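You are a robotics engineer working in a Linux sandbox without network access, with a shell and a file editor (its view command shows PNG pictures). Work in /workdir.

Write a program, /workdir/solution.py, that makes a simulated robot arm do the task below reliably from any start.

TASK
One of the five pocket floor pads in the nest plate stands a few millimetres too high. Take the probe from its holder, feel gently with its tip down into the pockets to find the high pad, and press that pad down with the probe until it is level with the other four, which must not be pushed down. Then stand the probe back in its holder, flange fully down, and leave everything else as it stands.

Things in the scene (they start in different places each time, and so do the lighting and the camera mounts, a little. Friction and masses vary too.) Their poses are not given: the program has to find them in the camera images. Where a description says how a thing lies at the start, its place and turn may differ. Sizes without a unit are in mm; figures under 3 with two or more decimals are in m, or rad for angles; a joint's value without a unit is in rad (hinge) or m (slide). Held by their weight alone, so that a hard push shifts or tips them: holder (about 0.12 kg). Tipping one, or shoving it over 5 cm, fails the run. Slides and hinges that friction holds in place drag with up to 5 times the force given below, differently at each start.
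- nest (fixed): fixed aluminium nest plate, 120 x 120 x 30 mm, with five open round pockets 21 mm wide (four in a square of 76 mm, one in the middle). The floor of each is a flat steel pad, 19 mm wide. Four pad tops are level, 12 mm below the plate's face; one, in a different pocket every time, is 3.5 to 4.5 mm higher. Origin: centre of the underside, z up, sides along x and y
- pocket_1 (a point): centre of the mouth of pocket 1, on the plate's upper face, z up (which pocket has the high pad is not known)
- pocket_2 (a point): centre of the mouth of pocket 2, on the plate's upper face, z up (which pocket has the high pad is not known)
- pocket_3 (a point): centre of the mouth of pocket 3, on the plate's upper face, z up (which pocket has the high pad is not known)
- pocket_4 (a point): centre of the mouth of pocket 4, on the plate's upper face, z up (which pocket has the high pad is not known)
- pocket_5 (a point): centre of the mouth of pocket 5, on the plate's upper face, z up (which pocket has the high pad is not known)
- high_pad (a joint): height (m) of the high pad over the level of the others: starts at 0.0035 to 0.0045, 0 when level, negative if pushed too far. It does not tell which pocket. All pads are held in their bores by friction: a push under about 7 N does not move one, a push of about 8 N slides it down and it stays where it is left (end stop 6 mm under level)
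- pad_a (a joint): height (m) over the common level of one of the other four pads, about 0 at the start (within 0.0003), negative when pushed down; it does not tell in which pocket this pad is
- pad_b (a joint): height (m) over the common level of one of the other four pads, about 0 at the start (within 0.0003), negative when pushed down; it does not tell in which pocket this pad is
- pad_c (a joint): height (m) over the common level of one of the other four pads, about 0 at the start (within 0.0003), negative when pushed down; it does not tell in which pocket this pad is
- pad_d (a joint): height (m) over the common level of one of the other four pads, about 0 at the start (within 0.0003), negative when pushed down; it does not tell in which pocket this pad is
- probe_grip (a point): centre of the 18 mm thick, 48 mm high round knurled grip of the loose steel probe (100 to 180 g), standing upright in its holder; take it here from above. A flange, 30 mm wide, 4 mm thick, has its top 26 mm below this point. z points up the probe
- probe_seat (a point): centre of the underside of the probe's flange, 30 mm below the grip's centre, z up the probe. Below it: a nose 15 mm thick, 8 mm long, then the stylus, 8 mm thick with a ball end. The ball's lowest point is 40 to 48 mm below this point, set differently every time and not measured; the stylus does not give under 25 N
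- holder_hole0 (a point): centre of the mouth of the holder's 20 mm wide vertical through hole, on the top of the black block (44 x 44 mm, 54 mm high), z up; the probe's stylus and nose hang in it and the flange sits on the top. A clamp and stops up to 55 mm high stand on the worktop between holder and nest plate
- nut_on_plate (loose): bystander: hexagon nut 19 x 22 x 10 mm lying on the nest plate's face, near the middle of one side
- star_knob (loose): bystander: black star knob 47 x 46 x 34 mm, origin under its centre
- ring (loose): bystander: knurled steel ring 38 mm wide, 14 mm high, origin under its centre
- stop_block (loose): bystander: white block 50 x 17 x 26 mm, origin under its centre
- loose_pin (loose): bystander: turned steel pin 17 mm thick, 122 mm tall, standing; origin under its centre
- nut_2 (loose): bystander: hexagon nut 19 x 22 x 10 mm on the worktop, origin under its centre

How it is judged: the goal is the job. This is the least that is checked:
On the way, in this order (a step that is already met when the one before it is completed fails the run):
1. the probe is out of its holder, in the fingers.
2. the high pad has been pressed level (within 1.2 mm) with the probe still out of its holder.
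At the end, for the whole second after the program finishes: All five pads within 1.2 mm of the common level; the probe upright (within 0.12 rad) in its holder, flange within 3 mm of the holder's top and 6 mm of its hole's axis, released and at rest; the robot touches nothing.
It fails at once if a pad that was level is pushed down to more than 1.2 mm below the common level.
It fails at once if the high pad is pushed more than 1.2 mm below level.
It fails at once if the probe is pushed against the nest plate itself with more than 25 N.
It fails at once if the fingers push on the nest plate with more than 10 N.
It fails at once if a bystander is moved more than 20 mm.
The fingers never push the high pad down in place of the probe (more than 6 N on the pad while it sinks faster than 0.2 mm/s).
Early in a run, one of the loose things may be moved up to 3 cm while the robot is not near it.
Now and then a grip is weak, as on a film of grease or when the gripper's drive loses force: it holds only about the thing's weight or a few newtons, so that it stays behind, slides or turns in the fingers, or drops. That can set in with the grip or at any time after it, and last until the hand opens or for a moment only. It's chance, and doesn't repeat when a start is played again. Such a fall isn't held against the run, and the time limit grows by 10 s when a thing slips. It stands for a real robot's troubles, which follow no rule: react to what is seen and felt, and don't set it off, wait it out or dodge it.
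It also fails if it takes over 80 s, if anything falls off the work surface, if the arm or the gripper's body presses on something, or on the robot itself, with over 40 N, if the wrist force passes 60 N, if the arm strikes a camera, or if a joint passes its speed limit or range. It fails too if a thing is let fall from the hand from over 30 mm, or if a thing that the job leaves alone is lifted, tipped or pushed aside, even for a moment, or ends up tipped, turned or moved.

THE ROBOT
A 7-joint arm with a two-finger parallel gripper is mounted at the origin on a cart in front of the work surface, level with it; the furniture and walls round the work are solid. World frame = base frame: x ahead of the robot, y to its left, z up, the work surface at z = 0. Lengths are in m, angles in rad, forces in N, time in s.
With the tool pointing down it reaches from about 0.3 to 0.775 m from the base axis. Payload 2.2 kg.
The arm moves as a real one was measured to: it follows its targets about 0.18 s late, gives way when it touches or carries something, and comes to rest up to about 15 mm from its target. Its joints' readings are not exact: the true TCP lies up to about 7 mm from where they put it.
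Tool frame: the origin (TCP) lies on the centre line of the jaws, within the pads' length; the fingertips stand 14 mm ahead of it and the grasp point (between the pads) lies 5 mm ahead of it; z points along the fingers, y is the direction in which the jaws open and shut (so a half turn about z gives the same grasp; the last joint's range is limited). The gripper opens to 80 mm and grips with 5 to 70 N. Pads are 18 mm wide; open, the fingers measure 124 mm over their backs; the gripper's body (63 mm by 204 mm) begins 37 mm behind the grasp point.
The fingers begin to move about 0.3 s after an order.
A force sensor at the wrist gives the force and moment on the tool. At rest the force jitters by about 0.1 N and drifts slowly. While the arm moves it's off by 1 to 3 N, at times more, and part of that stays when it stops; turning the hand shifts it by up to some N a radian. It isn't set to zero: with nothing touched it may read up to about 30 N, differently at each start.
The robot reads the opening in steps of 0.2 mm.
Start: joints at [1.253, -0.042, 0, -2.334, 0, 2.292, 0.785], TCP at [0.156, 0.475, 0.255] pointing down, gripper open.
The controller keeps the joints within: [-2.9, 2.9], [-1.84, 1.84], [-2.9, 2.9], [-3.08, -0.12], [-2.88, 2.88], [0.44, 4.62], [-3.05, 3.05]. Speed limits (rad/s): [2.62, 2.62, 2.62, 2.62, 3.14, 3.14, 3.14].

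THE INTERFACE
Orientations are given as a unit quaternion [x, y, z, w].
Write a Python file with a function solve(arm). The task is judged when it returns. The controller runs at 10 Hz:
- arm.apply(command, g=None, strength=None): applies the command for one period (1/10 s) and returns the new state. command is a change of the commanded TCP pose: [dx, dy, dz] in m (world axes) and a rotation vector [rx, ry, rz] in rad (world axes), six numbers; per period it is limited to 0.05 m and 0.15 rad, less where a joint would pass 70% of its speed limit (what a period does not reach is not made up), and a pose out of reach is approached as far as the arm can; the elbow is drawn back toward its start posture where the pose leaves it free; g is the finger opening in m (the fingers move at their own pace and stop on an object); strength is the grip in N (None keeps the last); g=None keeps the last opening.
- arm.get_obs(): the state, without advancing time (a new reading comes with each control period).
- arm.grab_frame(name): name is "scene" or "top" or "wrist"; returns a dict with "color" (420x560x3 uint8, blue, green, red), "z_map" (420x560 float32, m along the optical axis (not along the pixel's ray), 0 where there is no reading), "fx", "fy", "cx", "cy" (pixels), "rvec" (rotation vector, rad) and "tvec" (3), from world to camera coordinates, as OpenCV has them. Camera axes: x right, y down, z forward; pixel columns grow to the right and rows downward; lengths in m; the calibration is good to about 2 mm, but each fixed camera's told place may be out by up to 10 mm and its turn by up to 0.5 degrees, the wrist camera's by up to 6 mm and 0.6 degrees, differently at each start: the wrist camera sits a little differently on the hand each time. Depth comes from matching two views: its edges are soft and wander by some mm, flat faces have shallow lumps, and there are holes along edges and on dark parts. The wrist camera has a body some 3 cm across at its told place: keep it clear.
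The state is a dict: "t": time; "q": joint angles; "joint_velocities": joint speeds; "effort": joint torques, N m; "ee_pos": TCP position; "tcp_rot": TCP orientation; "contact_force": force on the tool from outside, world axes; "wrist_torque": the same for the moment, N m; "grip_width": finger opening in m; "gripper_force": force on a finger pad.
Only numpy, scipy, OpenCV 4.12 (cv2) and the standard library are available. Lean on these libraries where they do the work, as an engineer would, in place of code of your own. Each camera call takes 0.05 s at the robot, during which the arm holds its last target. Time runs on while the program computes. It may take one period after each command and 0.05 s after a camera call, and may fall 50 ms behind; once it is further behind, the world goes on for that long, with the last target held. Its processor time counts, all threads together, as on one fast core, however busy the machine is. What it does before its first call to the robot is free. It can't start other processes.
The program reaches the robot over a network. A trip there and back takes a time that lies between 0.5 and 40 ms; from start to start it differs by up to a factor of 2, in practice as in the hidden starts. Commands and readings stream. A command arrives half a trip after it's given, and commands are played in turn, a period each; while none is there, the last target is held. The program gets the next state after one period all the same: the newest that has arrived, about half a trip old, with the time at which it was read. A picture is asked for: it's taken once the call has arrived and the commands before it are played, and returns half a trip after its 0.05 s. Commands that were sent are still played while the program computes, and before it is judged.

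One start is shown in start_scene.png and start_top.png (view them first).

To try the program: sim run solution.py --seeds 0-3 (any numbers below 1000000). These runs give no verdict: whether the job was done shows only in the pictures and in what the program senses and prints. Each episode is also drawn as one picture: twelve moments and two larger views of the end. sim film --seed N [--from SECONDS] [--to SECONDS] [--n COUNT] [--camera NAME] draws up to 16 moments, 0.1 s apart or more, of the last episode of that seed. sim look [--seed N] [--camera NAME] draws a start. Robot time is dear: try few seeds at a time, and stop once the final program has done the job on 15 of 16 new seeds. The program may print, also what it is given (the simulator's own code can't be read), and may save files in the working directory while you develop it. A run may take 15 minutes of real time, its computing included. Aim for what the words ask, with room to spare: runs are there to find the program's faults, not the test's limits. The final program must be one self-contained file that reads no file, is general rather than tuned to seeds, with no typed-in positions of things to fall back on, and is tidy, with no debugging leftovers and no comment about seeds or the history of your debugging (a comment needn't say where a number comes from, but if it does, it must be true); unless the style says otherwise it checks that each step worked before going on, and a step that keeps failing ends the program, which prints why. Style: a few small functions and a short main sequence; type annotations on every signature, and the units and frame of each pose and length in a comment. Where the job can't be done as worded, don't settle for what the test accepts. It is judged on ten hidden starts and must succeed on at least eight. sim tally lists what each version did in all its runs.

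View /workdir/start_scene.png

View /workdir/start_top.png

```bash
cd /workdir; ls -la; sim --help; sim run --help; sim look --help; sim film --help; nproc; python3 -c "import cv2,scipy;print(cv2.__version__,scipy.__version__)"; python3 -c "import matplotlib"
```

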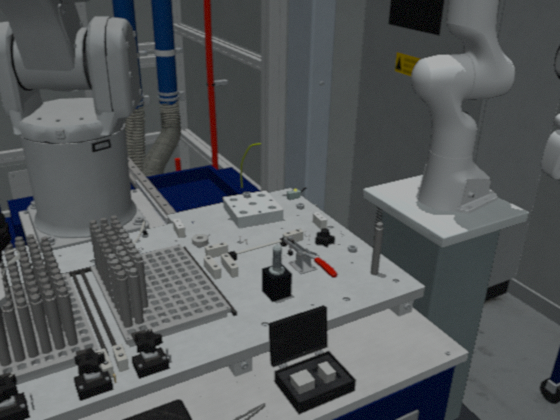

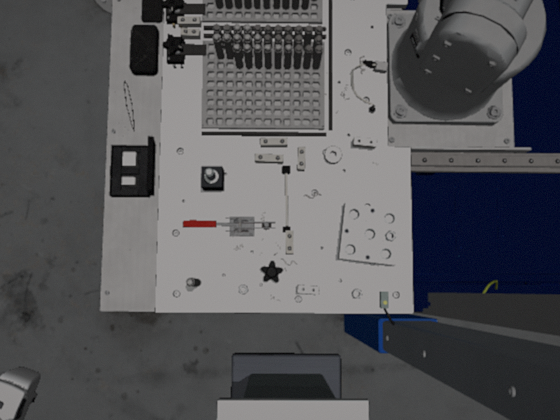

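```text
total 664
drwxr-xr-x  3 agent agent   4096 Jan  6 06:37 .
drwxr-xr-x 23 root  root    4096 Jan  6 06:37 ..
drwxr-xr-x  2 agent agent   4096 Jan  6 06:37 pics
-rw-r--r--  1 agent agent 347953 Jan  1  1970 start_scene.png
-rw-r--r--  1 agent agent 318702 Jan  1  1970 start_top.png
usage: sim [-h] {run,look,film,tally} ...

positional arguments:
  {run,look,film,tally}

options:
  -h, --help            show this help message and exit
usage: sim run [-h] [--seeds SEEDS] [--film] program

positional arguments:
  program

options:
  -h, --help     show this help message and exit
  --seeds SEEDS
  --film
usage: sim look [-h] [--seed SEED] [--camera CAMERA]

options:
  -h, --help       show this help message and exit
  --seed SEED
  --camera CAMERA
usage: sim film [-h] [--seed SEED] [--from START] [--to STOP] [--n N]
                [--camera CAMERA]

options:
  -h, --help       show this help message and exit
  --seed SEED
  --from START
  --to STOP
  --n N
  --camera CAMERA
4
4.12.0 1.16.1
Traceback (most recent call last):
  File "<string>", line 1, in <module>
    import matplotlib
ModuleNotFoundError: No module named 'matplotlib'
```

```bash
cd /workdir; mkdir -p d; cat > cap.py <<'E'
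import pickle, numpy as np, time
def solve(arm):
    o=arm.get_obs(); print(o)
    fr={n:arm.grab_frame(n) for n in ("scene","top","wrist")}
    for n,f in fr.items(): print(n,{k:v for k,v in f.items() if k not in('color','z_map')})
    pickle.dump((o,fr),open('d/cap_%d.pkl'%int(time.time()*1000),'wb'))
E
sim run cap.py --seeds 0-5; ls d pics
```

```text
seed 0: ran (1.46 s)
  peaks (forces smoothed over 0.04 s; joint_speed as a share of its limit): {'wrist_N': 0.04, 'joint_speed': 0.0}
  printed:
    {'t': 0.0, 'q': array([ 1.25289336e+00, -4.27005659e-02,  6.16563969e-05, -2.33348341e+00,
           -1.36482663e-07,  2.29230240e+00,  7.85412178e-01]), 'joint_velocities': array([-1.35059805e-03, -8.68946906e-04, -9.64114295e-04,  3.43883203e-05,
            7.64427905e-04,  2.39611636e-03,  2.48885006e-04]), 'effort': array([-4.10011703e-03, -2.64438855e+01, -3.35725675e-02,  2.06200208e+01,
            4.71295349e-01,  2.21380086e+00,  1.43456078e-01]), 'ee_pos': array([0.1563658 , 0.47528192, 0.25559253]), 'tcp_rot': array([ 8.10101950e-01,  5.86288540e-01,  6.16291873e-04, -4.44350372e-04]), 'contact_force': array([  4.02266837,   7.70089042, -12.89703404]), 'wrist_torque': array([ 0.18993168, -0.24816489, -0.09138455]), 'gripper_force': 0.0, 'grip_width': 0.080422}
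    scene {'fx': 564.5774805510614, 'fy': 564.5774805510614, 'cx': 273.03920507229407, 'cy': 210.50747528032335, 'rvec': array([ 0.66233846,  2.39183653, -1.46261824]), 'tvec': array([ 0.44368941, -0.06331789,  1.54204141])}
    top {'fx': 643.3380650733181, 'fy': 643.3380650733181, 'cx': 286.04072995501286, 'cy': 209.0260955207334, 'rvec': array([ 2.16444977, -2.16466705,  0.12284728]), 'tvec': array([0.04014617, 0.56326773, 1.33195432])}
    wrist {'fx': 437.5672592589115, 'fy': 437.5672592589115, 'cx': 273.90342562259417, 'cy': 208.84773198834208, 'rvec': array([-2.75565081,  0.44011371,  0.07932928]), 'tvec': array([0.01777114, 0.42354116, 0.51330787])}
seed 1: ran (1.45 s)
  peaks (forces smoothed over 0.04 s; joint_speed as a share of its limit): {'wrist_N': 0.04, 'joint_speed': 0.0}
  printed:
    {'t': 0.0, 'q': array([ 1.25290112e+00, -4.26934602e-02,  5.08435147e-05, -2.33349113e+00,
            2.05377314e-06,  2.29232290e+00,  7.85396853e-01]), 'joint_velocities': array([-0.00116621, -0.00040067,  0.00144155,  0.0011252 ,  0.00092271,
            0.00143901,  0.00061013]), 'effort': array([-2.72318671e-03, -2.64336398e+01, -2.86471008e-02,  2.06322171e+01,
            4.80422061e-01,  2.21773592e+00,  1.43295658e-01]), 'ee_pos': array([0.15636721, 0.47528209, 0.25558745]), 'tcp_rot': array([ 8.10098774e-01,  5.86292926e-01,  6.17980840e-04, -4.46864869e-04]), 'contact_force': array([ 1.13831448, -7.36335669, -3.3262648 ]), 'wrist_torque': array([-0.0799104 ,  0.01600478, -0.0840731 ]), 'gripper_force': 0.0, 'grip_width': 0.080422}
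    scene {'fx': 564.5774805510614, 'fy': 564.5774805510614, 'cx': 273.03920507229407, 'cy': 210.50747528032335, 'rvec': array([ 0.61775917,  2.42367916, -1.44559615]), 'tvec': array([ 0.48542174, -0.09187101,  1.55280059])}
    top {'fx': 643.3380650733181, 'fy': 643.3380650733181, 'cx': 286.04072995501286, 'cy': 209.0260955207334, 'rvec': array([ 2.15727359, -2.19866494,  0.09887248]), 'tvec': array([0.03762826, 0.5243594 , 1.33810316])}
    wrist {'fx': 437.5672592589115, 'fy': 437.5672592589115, 'cx': 273.90342562259417, 'cy': 208.84773198834208, 'rvec': array([-2.75565081,  0.44011371,  0.07932928]), 'tvec': array([0.01777074, 0.42354001, 0.51331219])}
seed 2: ran (1.45 s)
  peaks (forces smoothed over 0.04 s; joint_speed as a share of its limit): {'wrist_N': 0.04, 'joint_speed': 0.0}
  printed:
    {'t': 0.0, 'q': array([ 1.25291155e+00, -4.26931949e-02,  5.58302234e-05, -2.33348413e+00,
           -6.38180007e-06,  2.29232912e+00,  7.85402020e-01]), 'joint_velocities': array([ 0.00069633,  0.00010241,  0.00083579, -0.00088486,  0.00076705,
            0.00079564,  0.00022036]), 'effort': array([-4.28495283e-03, -2.64430442e+01, -4.39600636e-02,  2.06199090e+01,
            4.74102259e-01,  2.21449622e+00,  1.32373767e-01]), 'ee_pos': array([0.15636192, 0.47528808, 0.25559089]), 'tcp_rot': array([ 8.10094133e-01,  5.86299330e-01,  6.25141722e-04, -4.48014178e-04]), 'contact_force': array([ -0.30103879,  -2.78791359, -11.07370705]), 'wrist_torque': array([ 0.09487604,  0.15856732, -0.04420177]), 'gripper_force': 0.0, 'grip_width': 0.080422}
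    scene {'fx': 564.5774805510614, 'fy': 564.5774805510614, 'cx': 273.03920507229407, 'cy': 210.50747528032335, 'rvec': array([ 0.61072009,  2.41976038, -1.43878654]), 'tvec': array([ 0.4650174 , -0.07128973,  1.53508878])}
    top {'fx': 643.3380650733181, 'fy': 643.3380650733181, 'cx': 286.04072995501286, 'cy': 209.0260955207334, 'rvec': array([ 2.12899539, -2.19455474,  0.11353906]), 'tvec': array([0.04548322, 0.54783349, 1.35978439])}
    wrist {'fx': 437.5672592589115, 'fy': 437.5672592589115, 'cx': 273.90342562259417, 'cy': 208.84773198834208, 'rvec': array([-2.75565081,  0.44011371,  0.07932928]), 'tvec': array([0.01776695, 0.42353295, 0.5133173 ])}
seed 3: ran (1.45 s)
  peaks (forces smoothed over 0.04 s; joint_speed as a share of its limit): {'wrist_N': 0.04, 'joint_speed': 0.0}
  printed:
    {'t': 0.0, 'q': array([ 1.25290403e+00, -4.26945899e-02,  4.80861185e-05, -2.33348501e+00,
            1.24891012e-05,  2.29231882e+00,  7.85404465e-01]), 'joint_velocities': array([ 3.81516119e-05,  3.51269963e-04, -1.68682017e-04, -5.91275985e-04,
            1.56163145e-04, -2.85296874e-04,  5.59289717e-05]), 'effort': array([ 6.11707208e-03, -2.64386689e+01, -3.86109126e-02,  2.06105522e+01,
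            4.73835890e-01,  2.22044307e+00,  1.45433973e-01]), 'ee_pos': array([0.15636669, 0.47528403, 0.25559029]), 'tcp_rot': array([ 8.10102976e-01,  5.86287118e-01,  6.16925401e-04, -4.51016280e-04]), 'contact_force': array([3.64151312, 0.00703552, 0.38241263]), 'wrist_torque': array([-0.00025537, -0.05275565, -0.03157784]), 'gripper_force': 0.0, 'grip_width': 0.080422}
    scene {'fx': 564.5774805510614, 'fy': 564.5774805510614, 'cx': 273.03920507229407, 'cy': 210.50747528032335, 'rvec': array([ 0.60657659,  2.40310574, -1.44579149]), 'tvec': array([ 0.45676559, -0.05382252,  1.55592092])}
    top {'fx': 643.3380650733181, 'fy': 643.3380650733181, 'cx': 286.04072995501286, 'cy': 209.0260955207334, 'rvec': array([ 2.15873943, -2.18564802,  0.10225156]), 'tvec': array([0.03064483, 0.54174877, 1.3608747 ])}
    wrist {'fx': 437.5672592589115, 'fy': 437.5672592589115, 'cx': 273.90342562259417, 'cy': 208.84773198834208, 'rvec': array([-2.75565081,  0.44011371,  0.07932928]), 'tvec': array([0.01776974, 0.4235385 , 0.51330981])}
seed 4: ran (1.45 s)
  peaks (forces smoothed over 0.04 s; joint_speed as a share of its limit): {'wrist_N': 0.04, 'joint_speed': 0.0}
  printed:
    {'t': 0.0, 'q': array([ 1.25290294e+00, -4.26931338e-02,  5.36407799e-05, -2.33347879e+00,
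            3.67114049e-06,  2.29231829e+00,  7.85387639e-01]), 'joint_velocities': array([-4.54251024e-04, -9.06673058e-04, -4.98721617e-04,  3.31765516e-04,
            6.39761206e-04,  2.29328180e-04,  5.26596983e-05]), 'effort': array([-6.08116491e-04, -2.64513360e+01, -4.23550126e-02,  2.06217880e+01,
            4.69175008e-01,  2.22798444e+00,  1.29891755e-01]), 'ee_pos': array([0.15636609, 0.47528658, 0.2555922 ]), 'tcp_rot': array([ 8.10095029e-01,  5.86298096e-01,  6.20654054e-04, -4.49473710e-04]), 'contact_force': array([-9.08749009, -0.77977913, -2.73749426]), 'wrist_torque': array([ 0.01912778,  0.27499604, -0.09226849]), 'gripper_force': 0.0, 'grip_width': 0.080422}
    scene {'fx': 564.5774805510614, 'fy': 564.5774805510614, 'cx': 273.03920507229407, 'cy': 210.50747528032335, 'rvec': array([ 0.60088161,  2.42418147, -1.4437143 ]), 'tvec': array([ 0.48124727, -0.06318723,  1.56508565])}
    top {'fx': 643.3380650733181, 'fy': 643.3380650733181, 'cx': 286.04072995501286, 'cy': 209.0260955207334, 'rvec': array([ 2.12729987, -2.20347976,  0.13062535]), 'tvec': array([0.03896447, 0.56136043, 1.31847279])}
    wrist {'fx': 437.5672592589115, 'fy': 437.5672592589115, 'cx': 273.90342562259417, 'cy': 208.84773198834208, 'rvec': array([-2.75565081,  0.44011371,  0.07932928]), 'tvec': array([0.0177719 , 0.42354199, 0.51331278])}
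seed 5: ran (1.45 s)
  peaks (forces smoothed over 0.04 s; joint_speed as a share of its limit): {'wrist_N': 0.04, 'joint_speed': 0.0}
  printed:
    {'t': 0.0, 'q': array([ 1.25290462e+00, -4.27013551e-02,  5.16247141e-05, -2.33349684e+00,
            5.14403270e-06,  2.29230855e+00,  7.85385291e-01]), 'joint_velocities': array([-7.08145528e-04, -1.46444937e-03,  4.63583855e-04,  1.47322023e-05,
            7.11957036e-04, -1.10839275e-03, -6.78400319e-04]), 'effort': array([ 3.66532649e-03, -2.64538245e+01, -3.29646945e-02,  2.06058361e+01,
            4.67326153e-01,  2.21195173e+00,  1.47637181e-01]), 'ee_pos': array([0.15636345, 0.47527848, 0.25558767]), 'tcp_rot': array([ 8.10094731e-01,  5.86298519e-01,  6.12381606e-04, -4.44221301e-04]), 'contact_force': array([ 1.74945311, -9.05314334, -1.77478121]), 'wrist_torque': array([-0.52949388, -0.17487548,  0.38902933]), 'gripper_force': 0.0, 'grip_width': 0.080422}
    scene {'fx': 564.5774805510614, 'fy': 564.5774805510614, 'cx': 273.03920507229407, 'cy': 210.50747528032335, 'rvec': array([ 0.61084373,  2.40621417, -1.49155888]), 'tvec': array([ 0.49233514, -0.0476585 ,  1.5534495 ])}
    top {'fx': 643.3380650733181, 'fy': 643.3380650733181, 'cx': 286.04072995501286, 'cy': 209.0260955207334, 'rvec': array([ 2.13626113, -2.18462837,  0.1337463 ]), 'tvec': array([0.03640212, 0.55014568, 1.34845671])}
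    wrist {'fx': 437.5672592589115, 'fy': 437.5672592589115, 'cx': 273.90342562259417, 'cy': 208.84773198834208, 'rvec': array([-2.75565081,  0.44011371,  0.07932928]), 'tvec': array([0.01776709, 0.42353347, 0.51331432])}
6 run
d:
cap_1799217471889.pkl
cap_1799217472004.pkl
cap_1799217472028.pkl
cap_1799217472239.pkl
cap_1799217479287.pkl
cap_1799217479468.pkl

pics:
```

```bash
cd /workdir; cat > v.py <<'E'
import pickle,glob,numpy as np,cv2
from scipy.spatial.transform import Rotation as Ro
def cloud(f):
    z=f['z_map'];v,u=np.mgrid[:420,:560]
    P=np.stack([(u-f['cx'])/f['fx']*z,(v-f['cy'])/f['fy']*z,z],-1)
    R=cv2.Rodrigues(f['rvec'])[0]
    return (P-f['tvec'])@R
def ortho(f,z,x0,x1,y0,y1,res,img=None):
    xs=np.arange(x0,x1,res);ys=np.arange(y1,y0,-res)
    X,Y=np.meshgrid(xs,ys);R=cv2.Rodrigues(f['rvec'])[0]
    P=np.stack([X,Y,X*0+z],-1)@R.T+f['tvec']
    u=(P[...,0]/P[...,2]*f['fx']+f['cx']).astype('f4');v=(P[...,1]/P[...,2]*f['fy']+f['cy']).astype('f4')
    return cv2.remap(f['color'] if img is None else img,u,v,cv2.INTER_CUBIC if img is None else cv2.INTER_NEAREST)
def hcol(f,lo=-.01,hi=.11):
    h=cloud(f)[...,2]
    c=cv2.applyColorMap((np.clip((h-lo)/(hi-lo),0,1)*255).astype('u1'),cv2.COLORMAP_TURBO);c[f['z_map']==0]=0
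    return c
if __name__=='__main__':
    A=[];B=[]
    for p in sorted(glob.glob('d/cap*')):
        o,fr=pickle.load(open(p,'rb'));f=fr['top']
        A.append(ortho(f,.03,.25,.8,-.33,.33,.0012));B.append(ortho(f,.03,.25,.8,-.33,.33,.0012,hcol(f)))
    for n,f in fr.items():
        R=cv2.Rodrigues(f['rvec'])[0];c=-R.T@f['tvec'];print(n,c)
    Rt=Ro.from_quat(o['tcp_rot']).as_matrix();print(Rt,Rt.T@(c-o['ee_pos']),Rt.T@R.T)
    cv2.imwrite('a.png',np.vstack([np.hstack(A[:3]),np.hstack(A[3:])]))
    cv2.imwrite('b.png',np.vstack([np.hstack(B[:3]),np.hstack(B[3:])]))
    cv2.imwrite('c.png',np.hstack([fr['wrist']['color'],hcol(fr['wrist'])]))
E
python3 v.py
```

View /workdir/a.png

View /workdir/b.png

View /workdir/c.png

```text
scene [1.09094643 1.01688112 0.65852809]
top [0.38460187 0.0300967  1.4048119 ]
wrist [0.16247838 0.55222109 0.33442564]
[[ 3.12507342e-01  9.49915227e-01  4.71281642e-04]
 [ 9.49914139e-01 -3.12507697e-01  1.43779953e-03]
 [ 1.51306681e-03 -1.64581394e-06 -9.99998855e-01]] [ 0.07511911 -0.01823663 -0.07872437] [[ 1.01617666e-03 -9.37317713e-01 -3.48474493e-01]
 [ 9.99999420e-01  1.07685781e-03  1.95657751e-05]
 [ 3.56918130e-04 -3.48474311e-01  9.37318264e-01]]
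```

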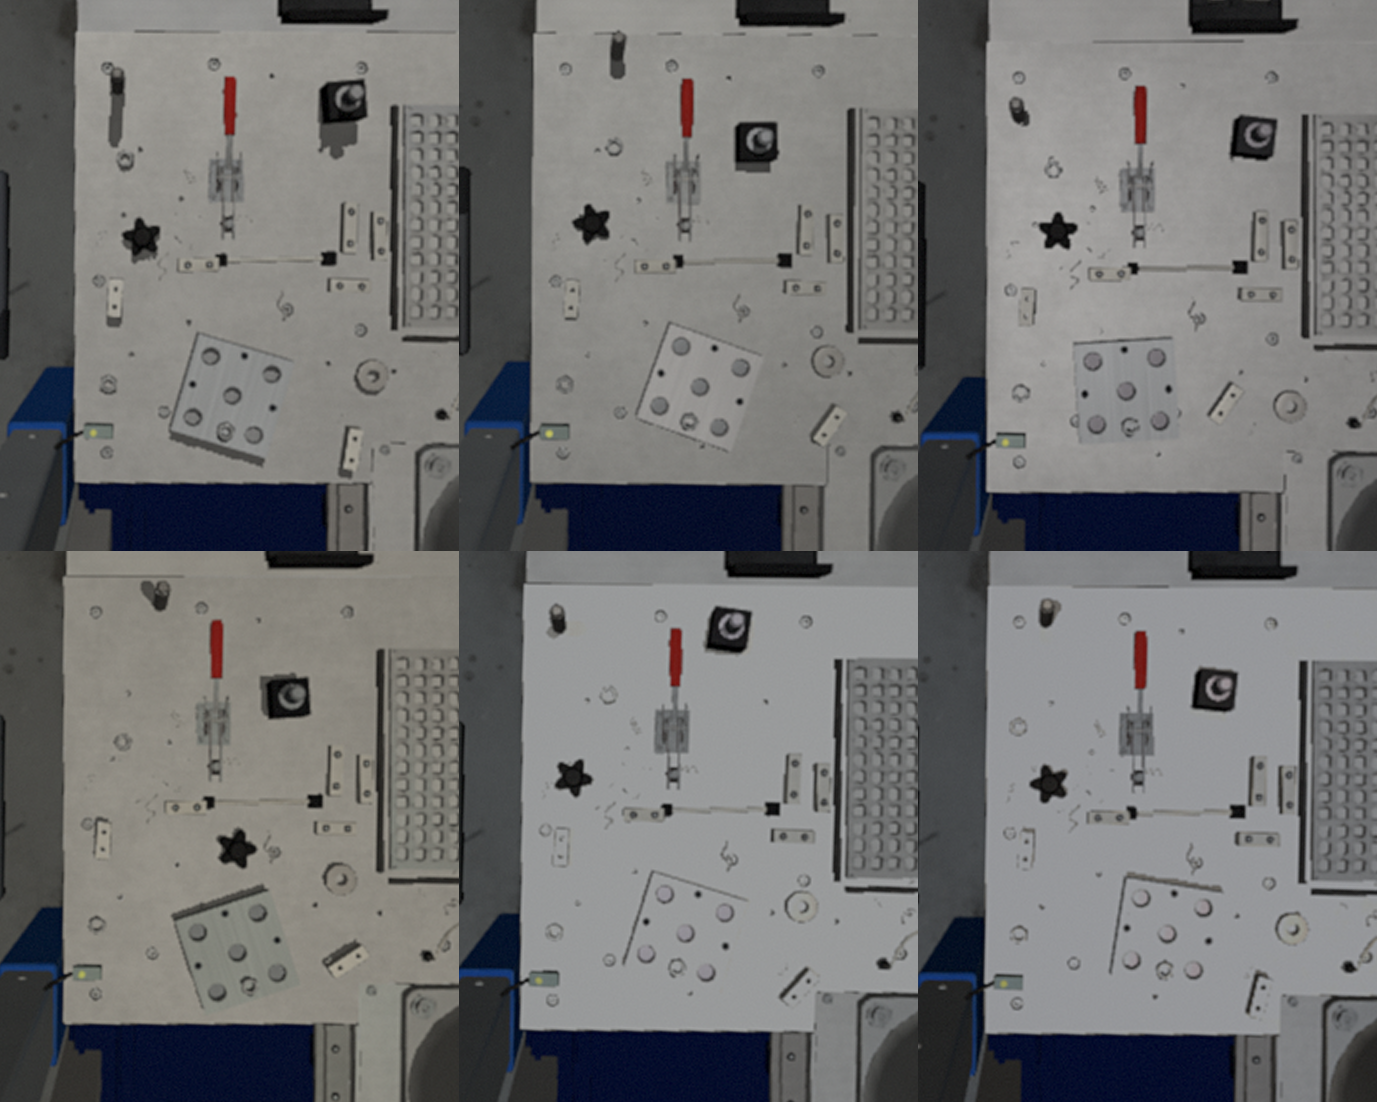

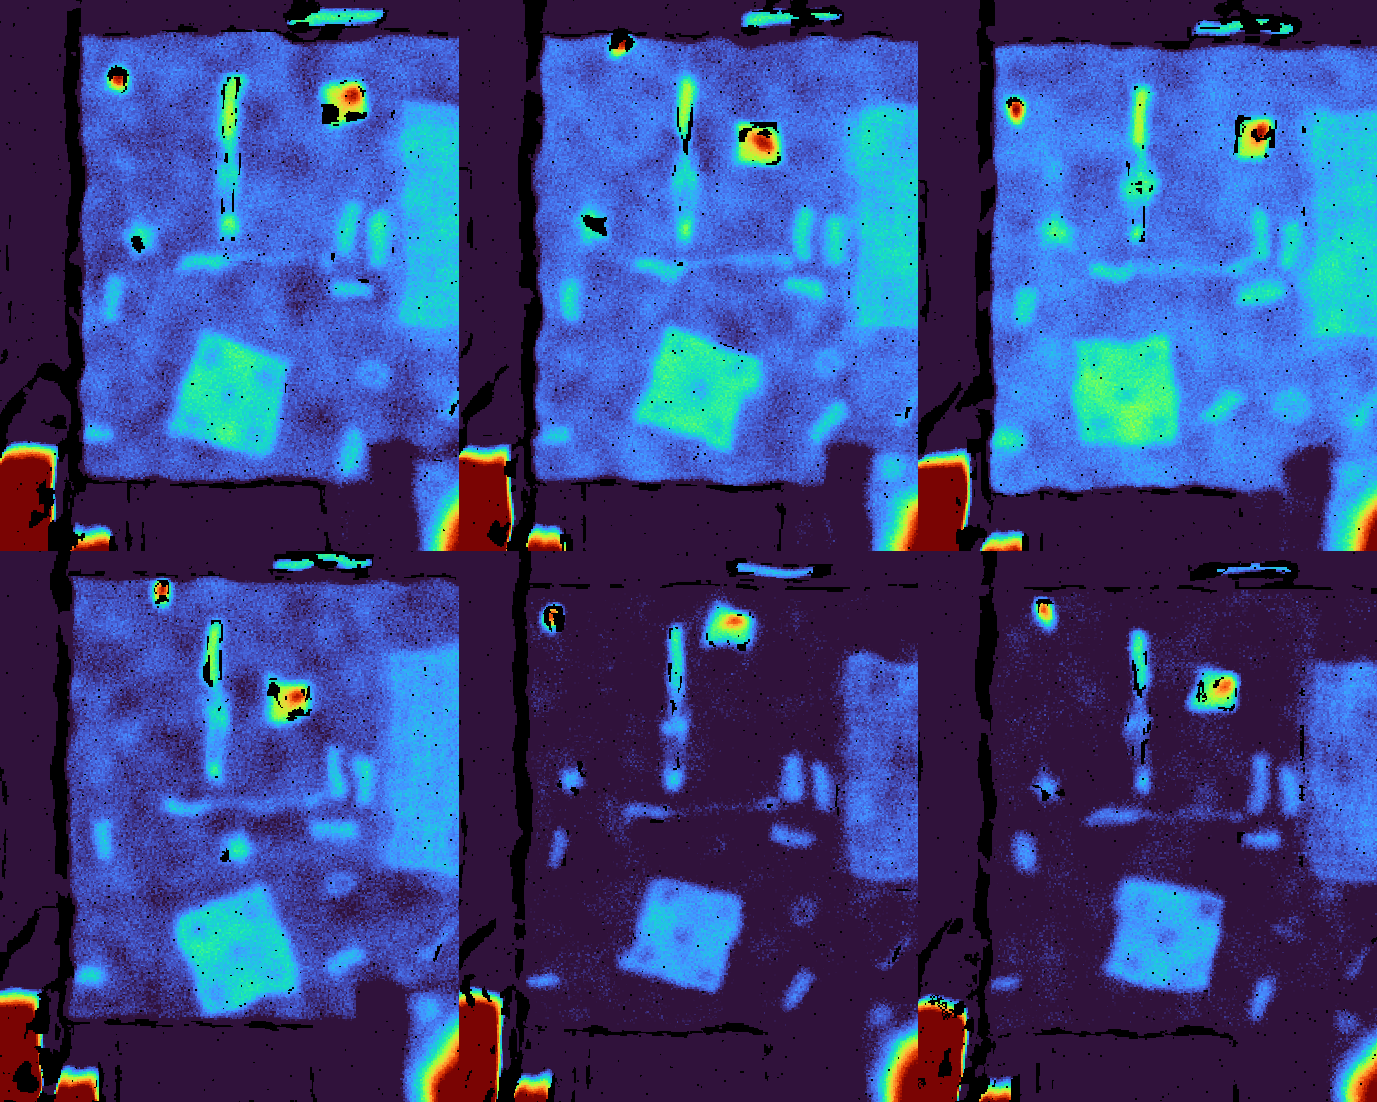

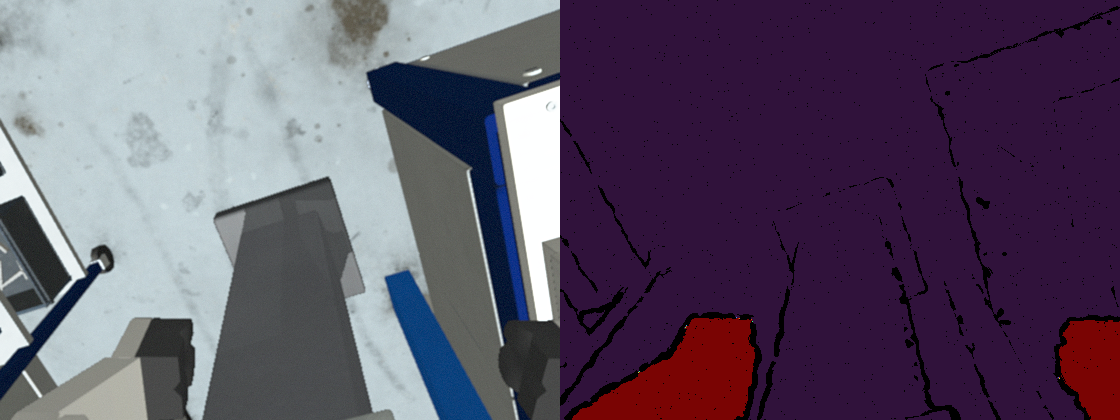

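```bash
cd /workdir; cat > coarse.py <<'E'
import numpy as np, cv2
from scipy import ndimage
def cloud(f):
    z=f['z_map'];v,u=np.mgrid[:420,:560]
    P=np.stack([(u-f['cx'])/f['fx']*z,(v-f['cy'])/f['fy']*z,z],-1)
    return (P-f['tvec'])@cv2.Rodrigues(f['rvec'])[0]
def onplane(f,uv,z):
    R=cv2.Rodrigues(f['rvec'])[0];c=-R.T@f['tvec'];uv=np.asarray(uv,float)
    d=np.stack([(uv[...,0]-f['cx'])/f['fx'],(uv[...,1]-f['cy'])/f['fy'],np.ones(uv.shape[:-1])],-1)@R
    return c+d*((z-c[2])/d[...,2])[...,None]
def coarse(f,verb=False):
    P=cloud(f);ok=f['z_map']>0;r=np.hypot(P[...,0],P[...,1])
    reach=ok&(r>.3)&(r<.8)&(P[...,0]>.25)&(abs(P[...,2])<.04)
    h,e=np.histogram(P[reach][:,2],40,(-.04,.04));z0=e[h.argmax()]+.001
    m=reach&(abs(P[...,2]-z0)<.008)
    A=np.dstack([P[...,:2],np.ones(r.shape)])
    c=np.linalg.lstsq(A[m],P[m][:,2],rcond=None)[0]
    H=P[...,2]-A@c
    out={}
    m=(ok&(H>.015)&(H<.045)).astype('u1');m=cv2.morphologyEx(m,cv2.MORPH_CLOSE,np.ones((3,3)));m=cv2.morphologyEx(m,cv2.MORPH_OPEN,cv2.getStructuringElement(2,(21,21)))
    best=[]
    for k in cv2.findContours(m,0,1)[0]:
        q=onplane(f,k[:,0],.03)[:,:2].astype('f4');ce,s,a=cv2.minAreaRect(q)
        if .3<np.hypot(*ce)<.8: best.append((abs(s[0]-.12)+abs(s[1]-.12),ce,a))
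    best.sort();out['plate']=best[0]
    g=f['color'].max(2);m=(g<.4*np.median(g[reach])).astype('u1');m=cv2.morphologyEx(m,cv2.MORPH_CLOSE,np.ones((3,3)))
    b2=[]
    for k in cv2.findContours(m,0,1)[0]:
        q=onplane(f,k[:,0],.054)[:,:2].astype('f4');ce,s,a=cv2.minAreaRect(q)
        if not(.3<np.hypot(*ce)<.8 and .033<min(s) and max(s)<.075):continue
        mm=cv2.fillConvexPoly(np.zeros_like(m),cv2.convexHull(k),1).astype(bool)&ok
        b2.append((np.percentile(H[mm],75) if mm.any() else 0,ce,s,a))
    b2.sort(reverse=True);out['holder']=b2[0]
    if verb:print(c.round(4),best[:2],b2)
    return out
E
python3 -c "
from coarse import *;import glob,pickle
for p in sorted(glob.glob('d/cap*')): coarse(pickle.load(open(p,'rb'))[1]['top'],True)
"
cat coarse.py > ex1.py; cat >> ex1.py <<'E'
import pickle,time
from scipy.spatial.transform import Rotation as Ro
def down(yaw): return Ro.from_euler('z',yaw)*Ro.from_euler('x',np.pi)
def solve(arm):
    o=arm.get_obs();S={'p':o['ee_pos'].copy(),'R':Ro.from_quat(o['tcp_rot'])};L=[];F={}
    def step(p,R=None,g=None,s=None,tag=''):
        R=R or S['R']
        o=arm.apply(np.r_[p-S['p'],(R*S['R'].inv()).as_rotvec()],g,s);S['p']=np.array(p);S['R']=R
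        L.append(dict(o,cmd=S['p'].copy(),cq=R.as_quat(),tag=tag));return o
    def move(p,R=None,v=.25,w=5,tag=''):
        R=R or S['R'];p0=S['p'];R0=S['R'];rv=(R*R0.inv()).as_rotvec();p=np.array(p)
        n=int(max(np.linalg.norm(p-p0)/v,np.linalg.norm(rv)/.8,.3)*10)+2
        for i in range(1,n+1):
            s=.5-.5*np.cos(np.pi*i/n);step(p0+s*(p-p0),Ro.from_rotvec(rv*s)*R0,tag=tag)
        for i in range(w):step(p,tag=tag)
    def snap(n): F[n]=(arm.grab_frame('wrist'),arm.get_obs())
    top=arm.grab_frame('top');c=coarse(top);print(c)
    h=np.array(c['holder'][1]);pl=np.array(c['plate'][1])
    move([*h,.22],down(0),w=8);snap('h22')
    move([*h,.15],w=8);snap('h15')
    move([*h,.15],down(.8),w=8);snap('h15r')
    move([*h,.18],down(0),w=2)
    move([*pl,.18],w=8);snap('p18')
    move([*pl,.13],w=8);snap('p13')
    for i in range(30):step(S['p']+[0,0,-.0005],tag='slowdown')
    for i in range(10):step(S['p'],tag='slowdown')
    for i in range(30):step(S['p']+[0,0,.0005],tag='slowup')
    for i in range(30):step(S['p']+[0.0005,0,0],tag='slowx')
    for i in range(30):step(S['p']+[0,0.0005,0],tag='slowy')
    for i in range(10):step(S['p'],g=.018)
    snap('closed')
    pickle.dump((L,F,top),open('d/ex1_%d.pkl'%int(time.time()*1000),'wb'))
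E
sim run ex1.py --seeds 0,4
```

```text
[0.0038 0.0017 0.0007] [(0.010241190195083627, (0.5298689007759094, -0.14498278498649597), 68.97415161132812)] [(np.float64(0.06575635987009518), (0.6561225056648254, 0.20463857054710388), (0.0531885139644146, 0.04794095456600189), 4.839086055755615), (np.float64(0.02021438763985541), (0.418913334608078, 0.045284368097782135), (0.042043715715408325, 0.039774131029844284), 88.2719497680664), (np.float64(-0.8571375707753245), (0.35433584451675415, 0.549407958984375), (0.06931432336568832, 0.03681299090385437), 17.947498321533203)]
[0.0007 0.0006 0.0045] [(0.009625822305679321, (0.5385335087776184, -0.13719278573989868), 68.10674285888672)] [(np.float64(0.06694109205045731), (0.6038578748703003, 0.15735173225402832), (0.048660244792699814, 0.04607133939862251), 0.4370255470275879), (np.float64(0.022940871331555587), (0.4076196253299713, 0.061836712062358856), (0.04319973289966583, 0.04088154062628746), 89.99047088623047)]
[ 0.0013 -0.0044  0.0071] [(0.012165168523788461, (0.4976264536380768, -0.1419096291065216), 4.592263698577881), (0.061904693245887765, (0.7955580353736877, 0.0013884752988815308), 0.217166930437088)] [(np.float64(0.054460074552218324), (0.6475456953048706, 0.16248439252376556), (0.048386573791503906, 0.04939829185605049), 82.89521789550781), (np.float64(0.0234062036398676), (0.4178764224052429, 0.05376666039228439), (0.03977691009640694, 0.04170340299606323), 89.32864379882812)]
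[ 0.0019  0.0039 -0.0022] [(0.016508052349090585, (0.5339555740356445, -0.15095803141593933), 22.235563278198242), (0.17354970633983613, (0.7936049103736877, 0.0814523920416832), 86.89305114746094)] [(np.float64(0.06238061598190289), (0.59156334400177, 0.15200501680374146), (0.0489843375980854, 0.04548308253288269), 3.3716044425964355), (np.float64(0.024903587165454582), (0.5322514772415161, -0.026505397632718086), (0.04072277247905731, 0.04204504191875458), 4.642274856567383), (np.float64(-0.8509201466627914), (0.34773242473602295, 0.5530577898025513), (0.06585220247507095, 0.04201593995094299), 24.592737197875977)]
[-0.0002 -0.0006 -0.0133] [(0.0010009354352951139, (0.5220844149589539, -0.13056474924087524), 74.60930633544922), (0.0314410924911499, (0.78428053855896, -0.008868150413036346), 88.13253784179688)] [(np.float64(0.3514717646238256), (0.18525642156600952, 0.5464547872543335), (0.05843546986579895, 0.05423533543944359), 87.91766357421875), (np.float64(0.06021394415026205), (0.5702546238899231, 0.23185838758945465), (0.05004672333598137, 0.04628432169556618), 80.8473129272461), (np.float64(0.02034875381618529), (0.3878728449344635, 0.058574676513671875), (0.04110300913453102, 0.03972320631146431), 82.30968475341797)]
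[ 0.0026  0.0003 -0.0142] [(0.015239591002464303, (0.5473212003707886, -0.13081245124340057), 83.34796142578125), (0.16634773671627046, (0.7963018417358398, 0.06578551977872849), 88.74520874023438)] [(np.float64(0.06278135074463306), (0.6014819145202637, 0.1610826700925827), (0.046965550631284714, 0.04831334203481674), 83.90257263183594), (np.float64(0.016950176284383597), (0.40486180782318115, 0.050452157855033875), (0.04175692796707153, 0.0394548736512661), 88.7143783569336)]
seed 0: ran (27.06 s)
  peaks (forces smoothed over 0.04 s; joint_speed as a share of its limit): {'wrist_N': 1.39, 'joint_speed': 0.3}
  printed:
    {'plate': (0.0016653665900230319, (0.5359658598899841, -0.1362011432647705), 65.20247650146484), 'holder': (np.float64(0.07171608495888462), (0.6038658022880554, 0.1573517918586731), (0.048676107078790665, 0.04607133939862251), 0.4370255470275879)}
seed 4: ran (28.16 s)
  peaks (forces smoothed over 0.04 s; joint_speed as a share of its limit): {'wrist_N': 1.37, 'joint_speed': 0.35}
  printed:
    {'plate': (0.0027701279520988553, (0.5195448994636536, -0.12904922664165497), 73.93441772460938), 'holder': (np.float64(0.348983421669778), (0.18522197008132935, 0.5455072522163391), (0.05653915926814079, 0.05423533543944359), 87.91766357421875)}
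seed 0 drawn, picture: /workdir/pics/film_8_0.png
seed 4 drawn, picture: /workdir/pics/film_8_4.png
2 run
```

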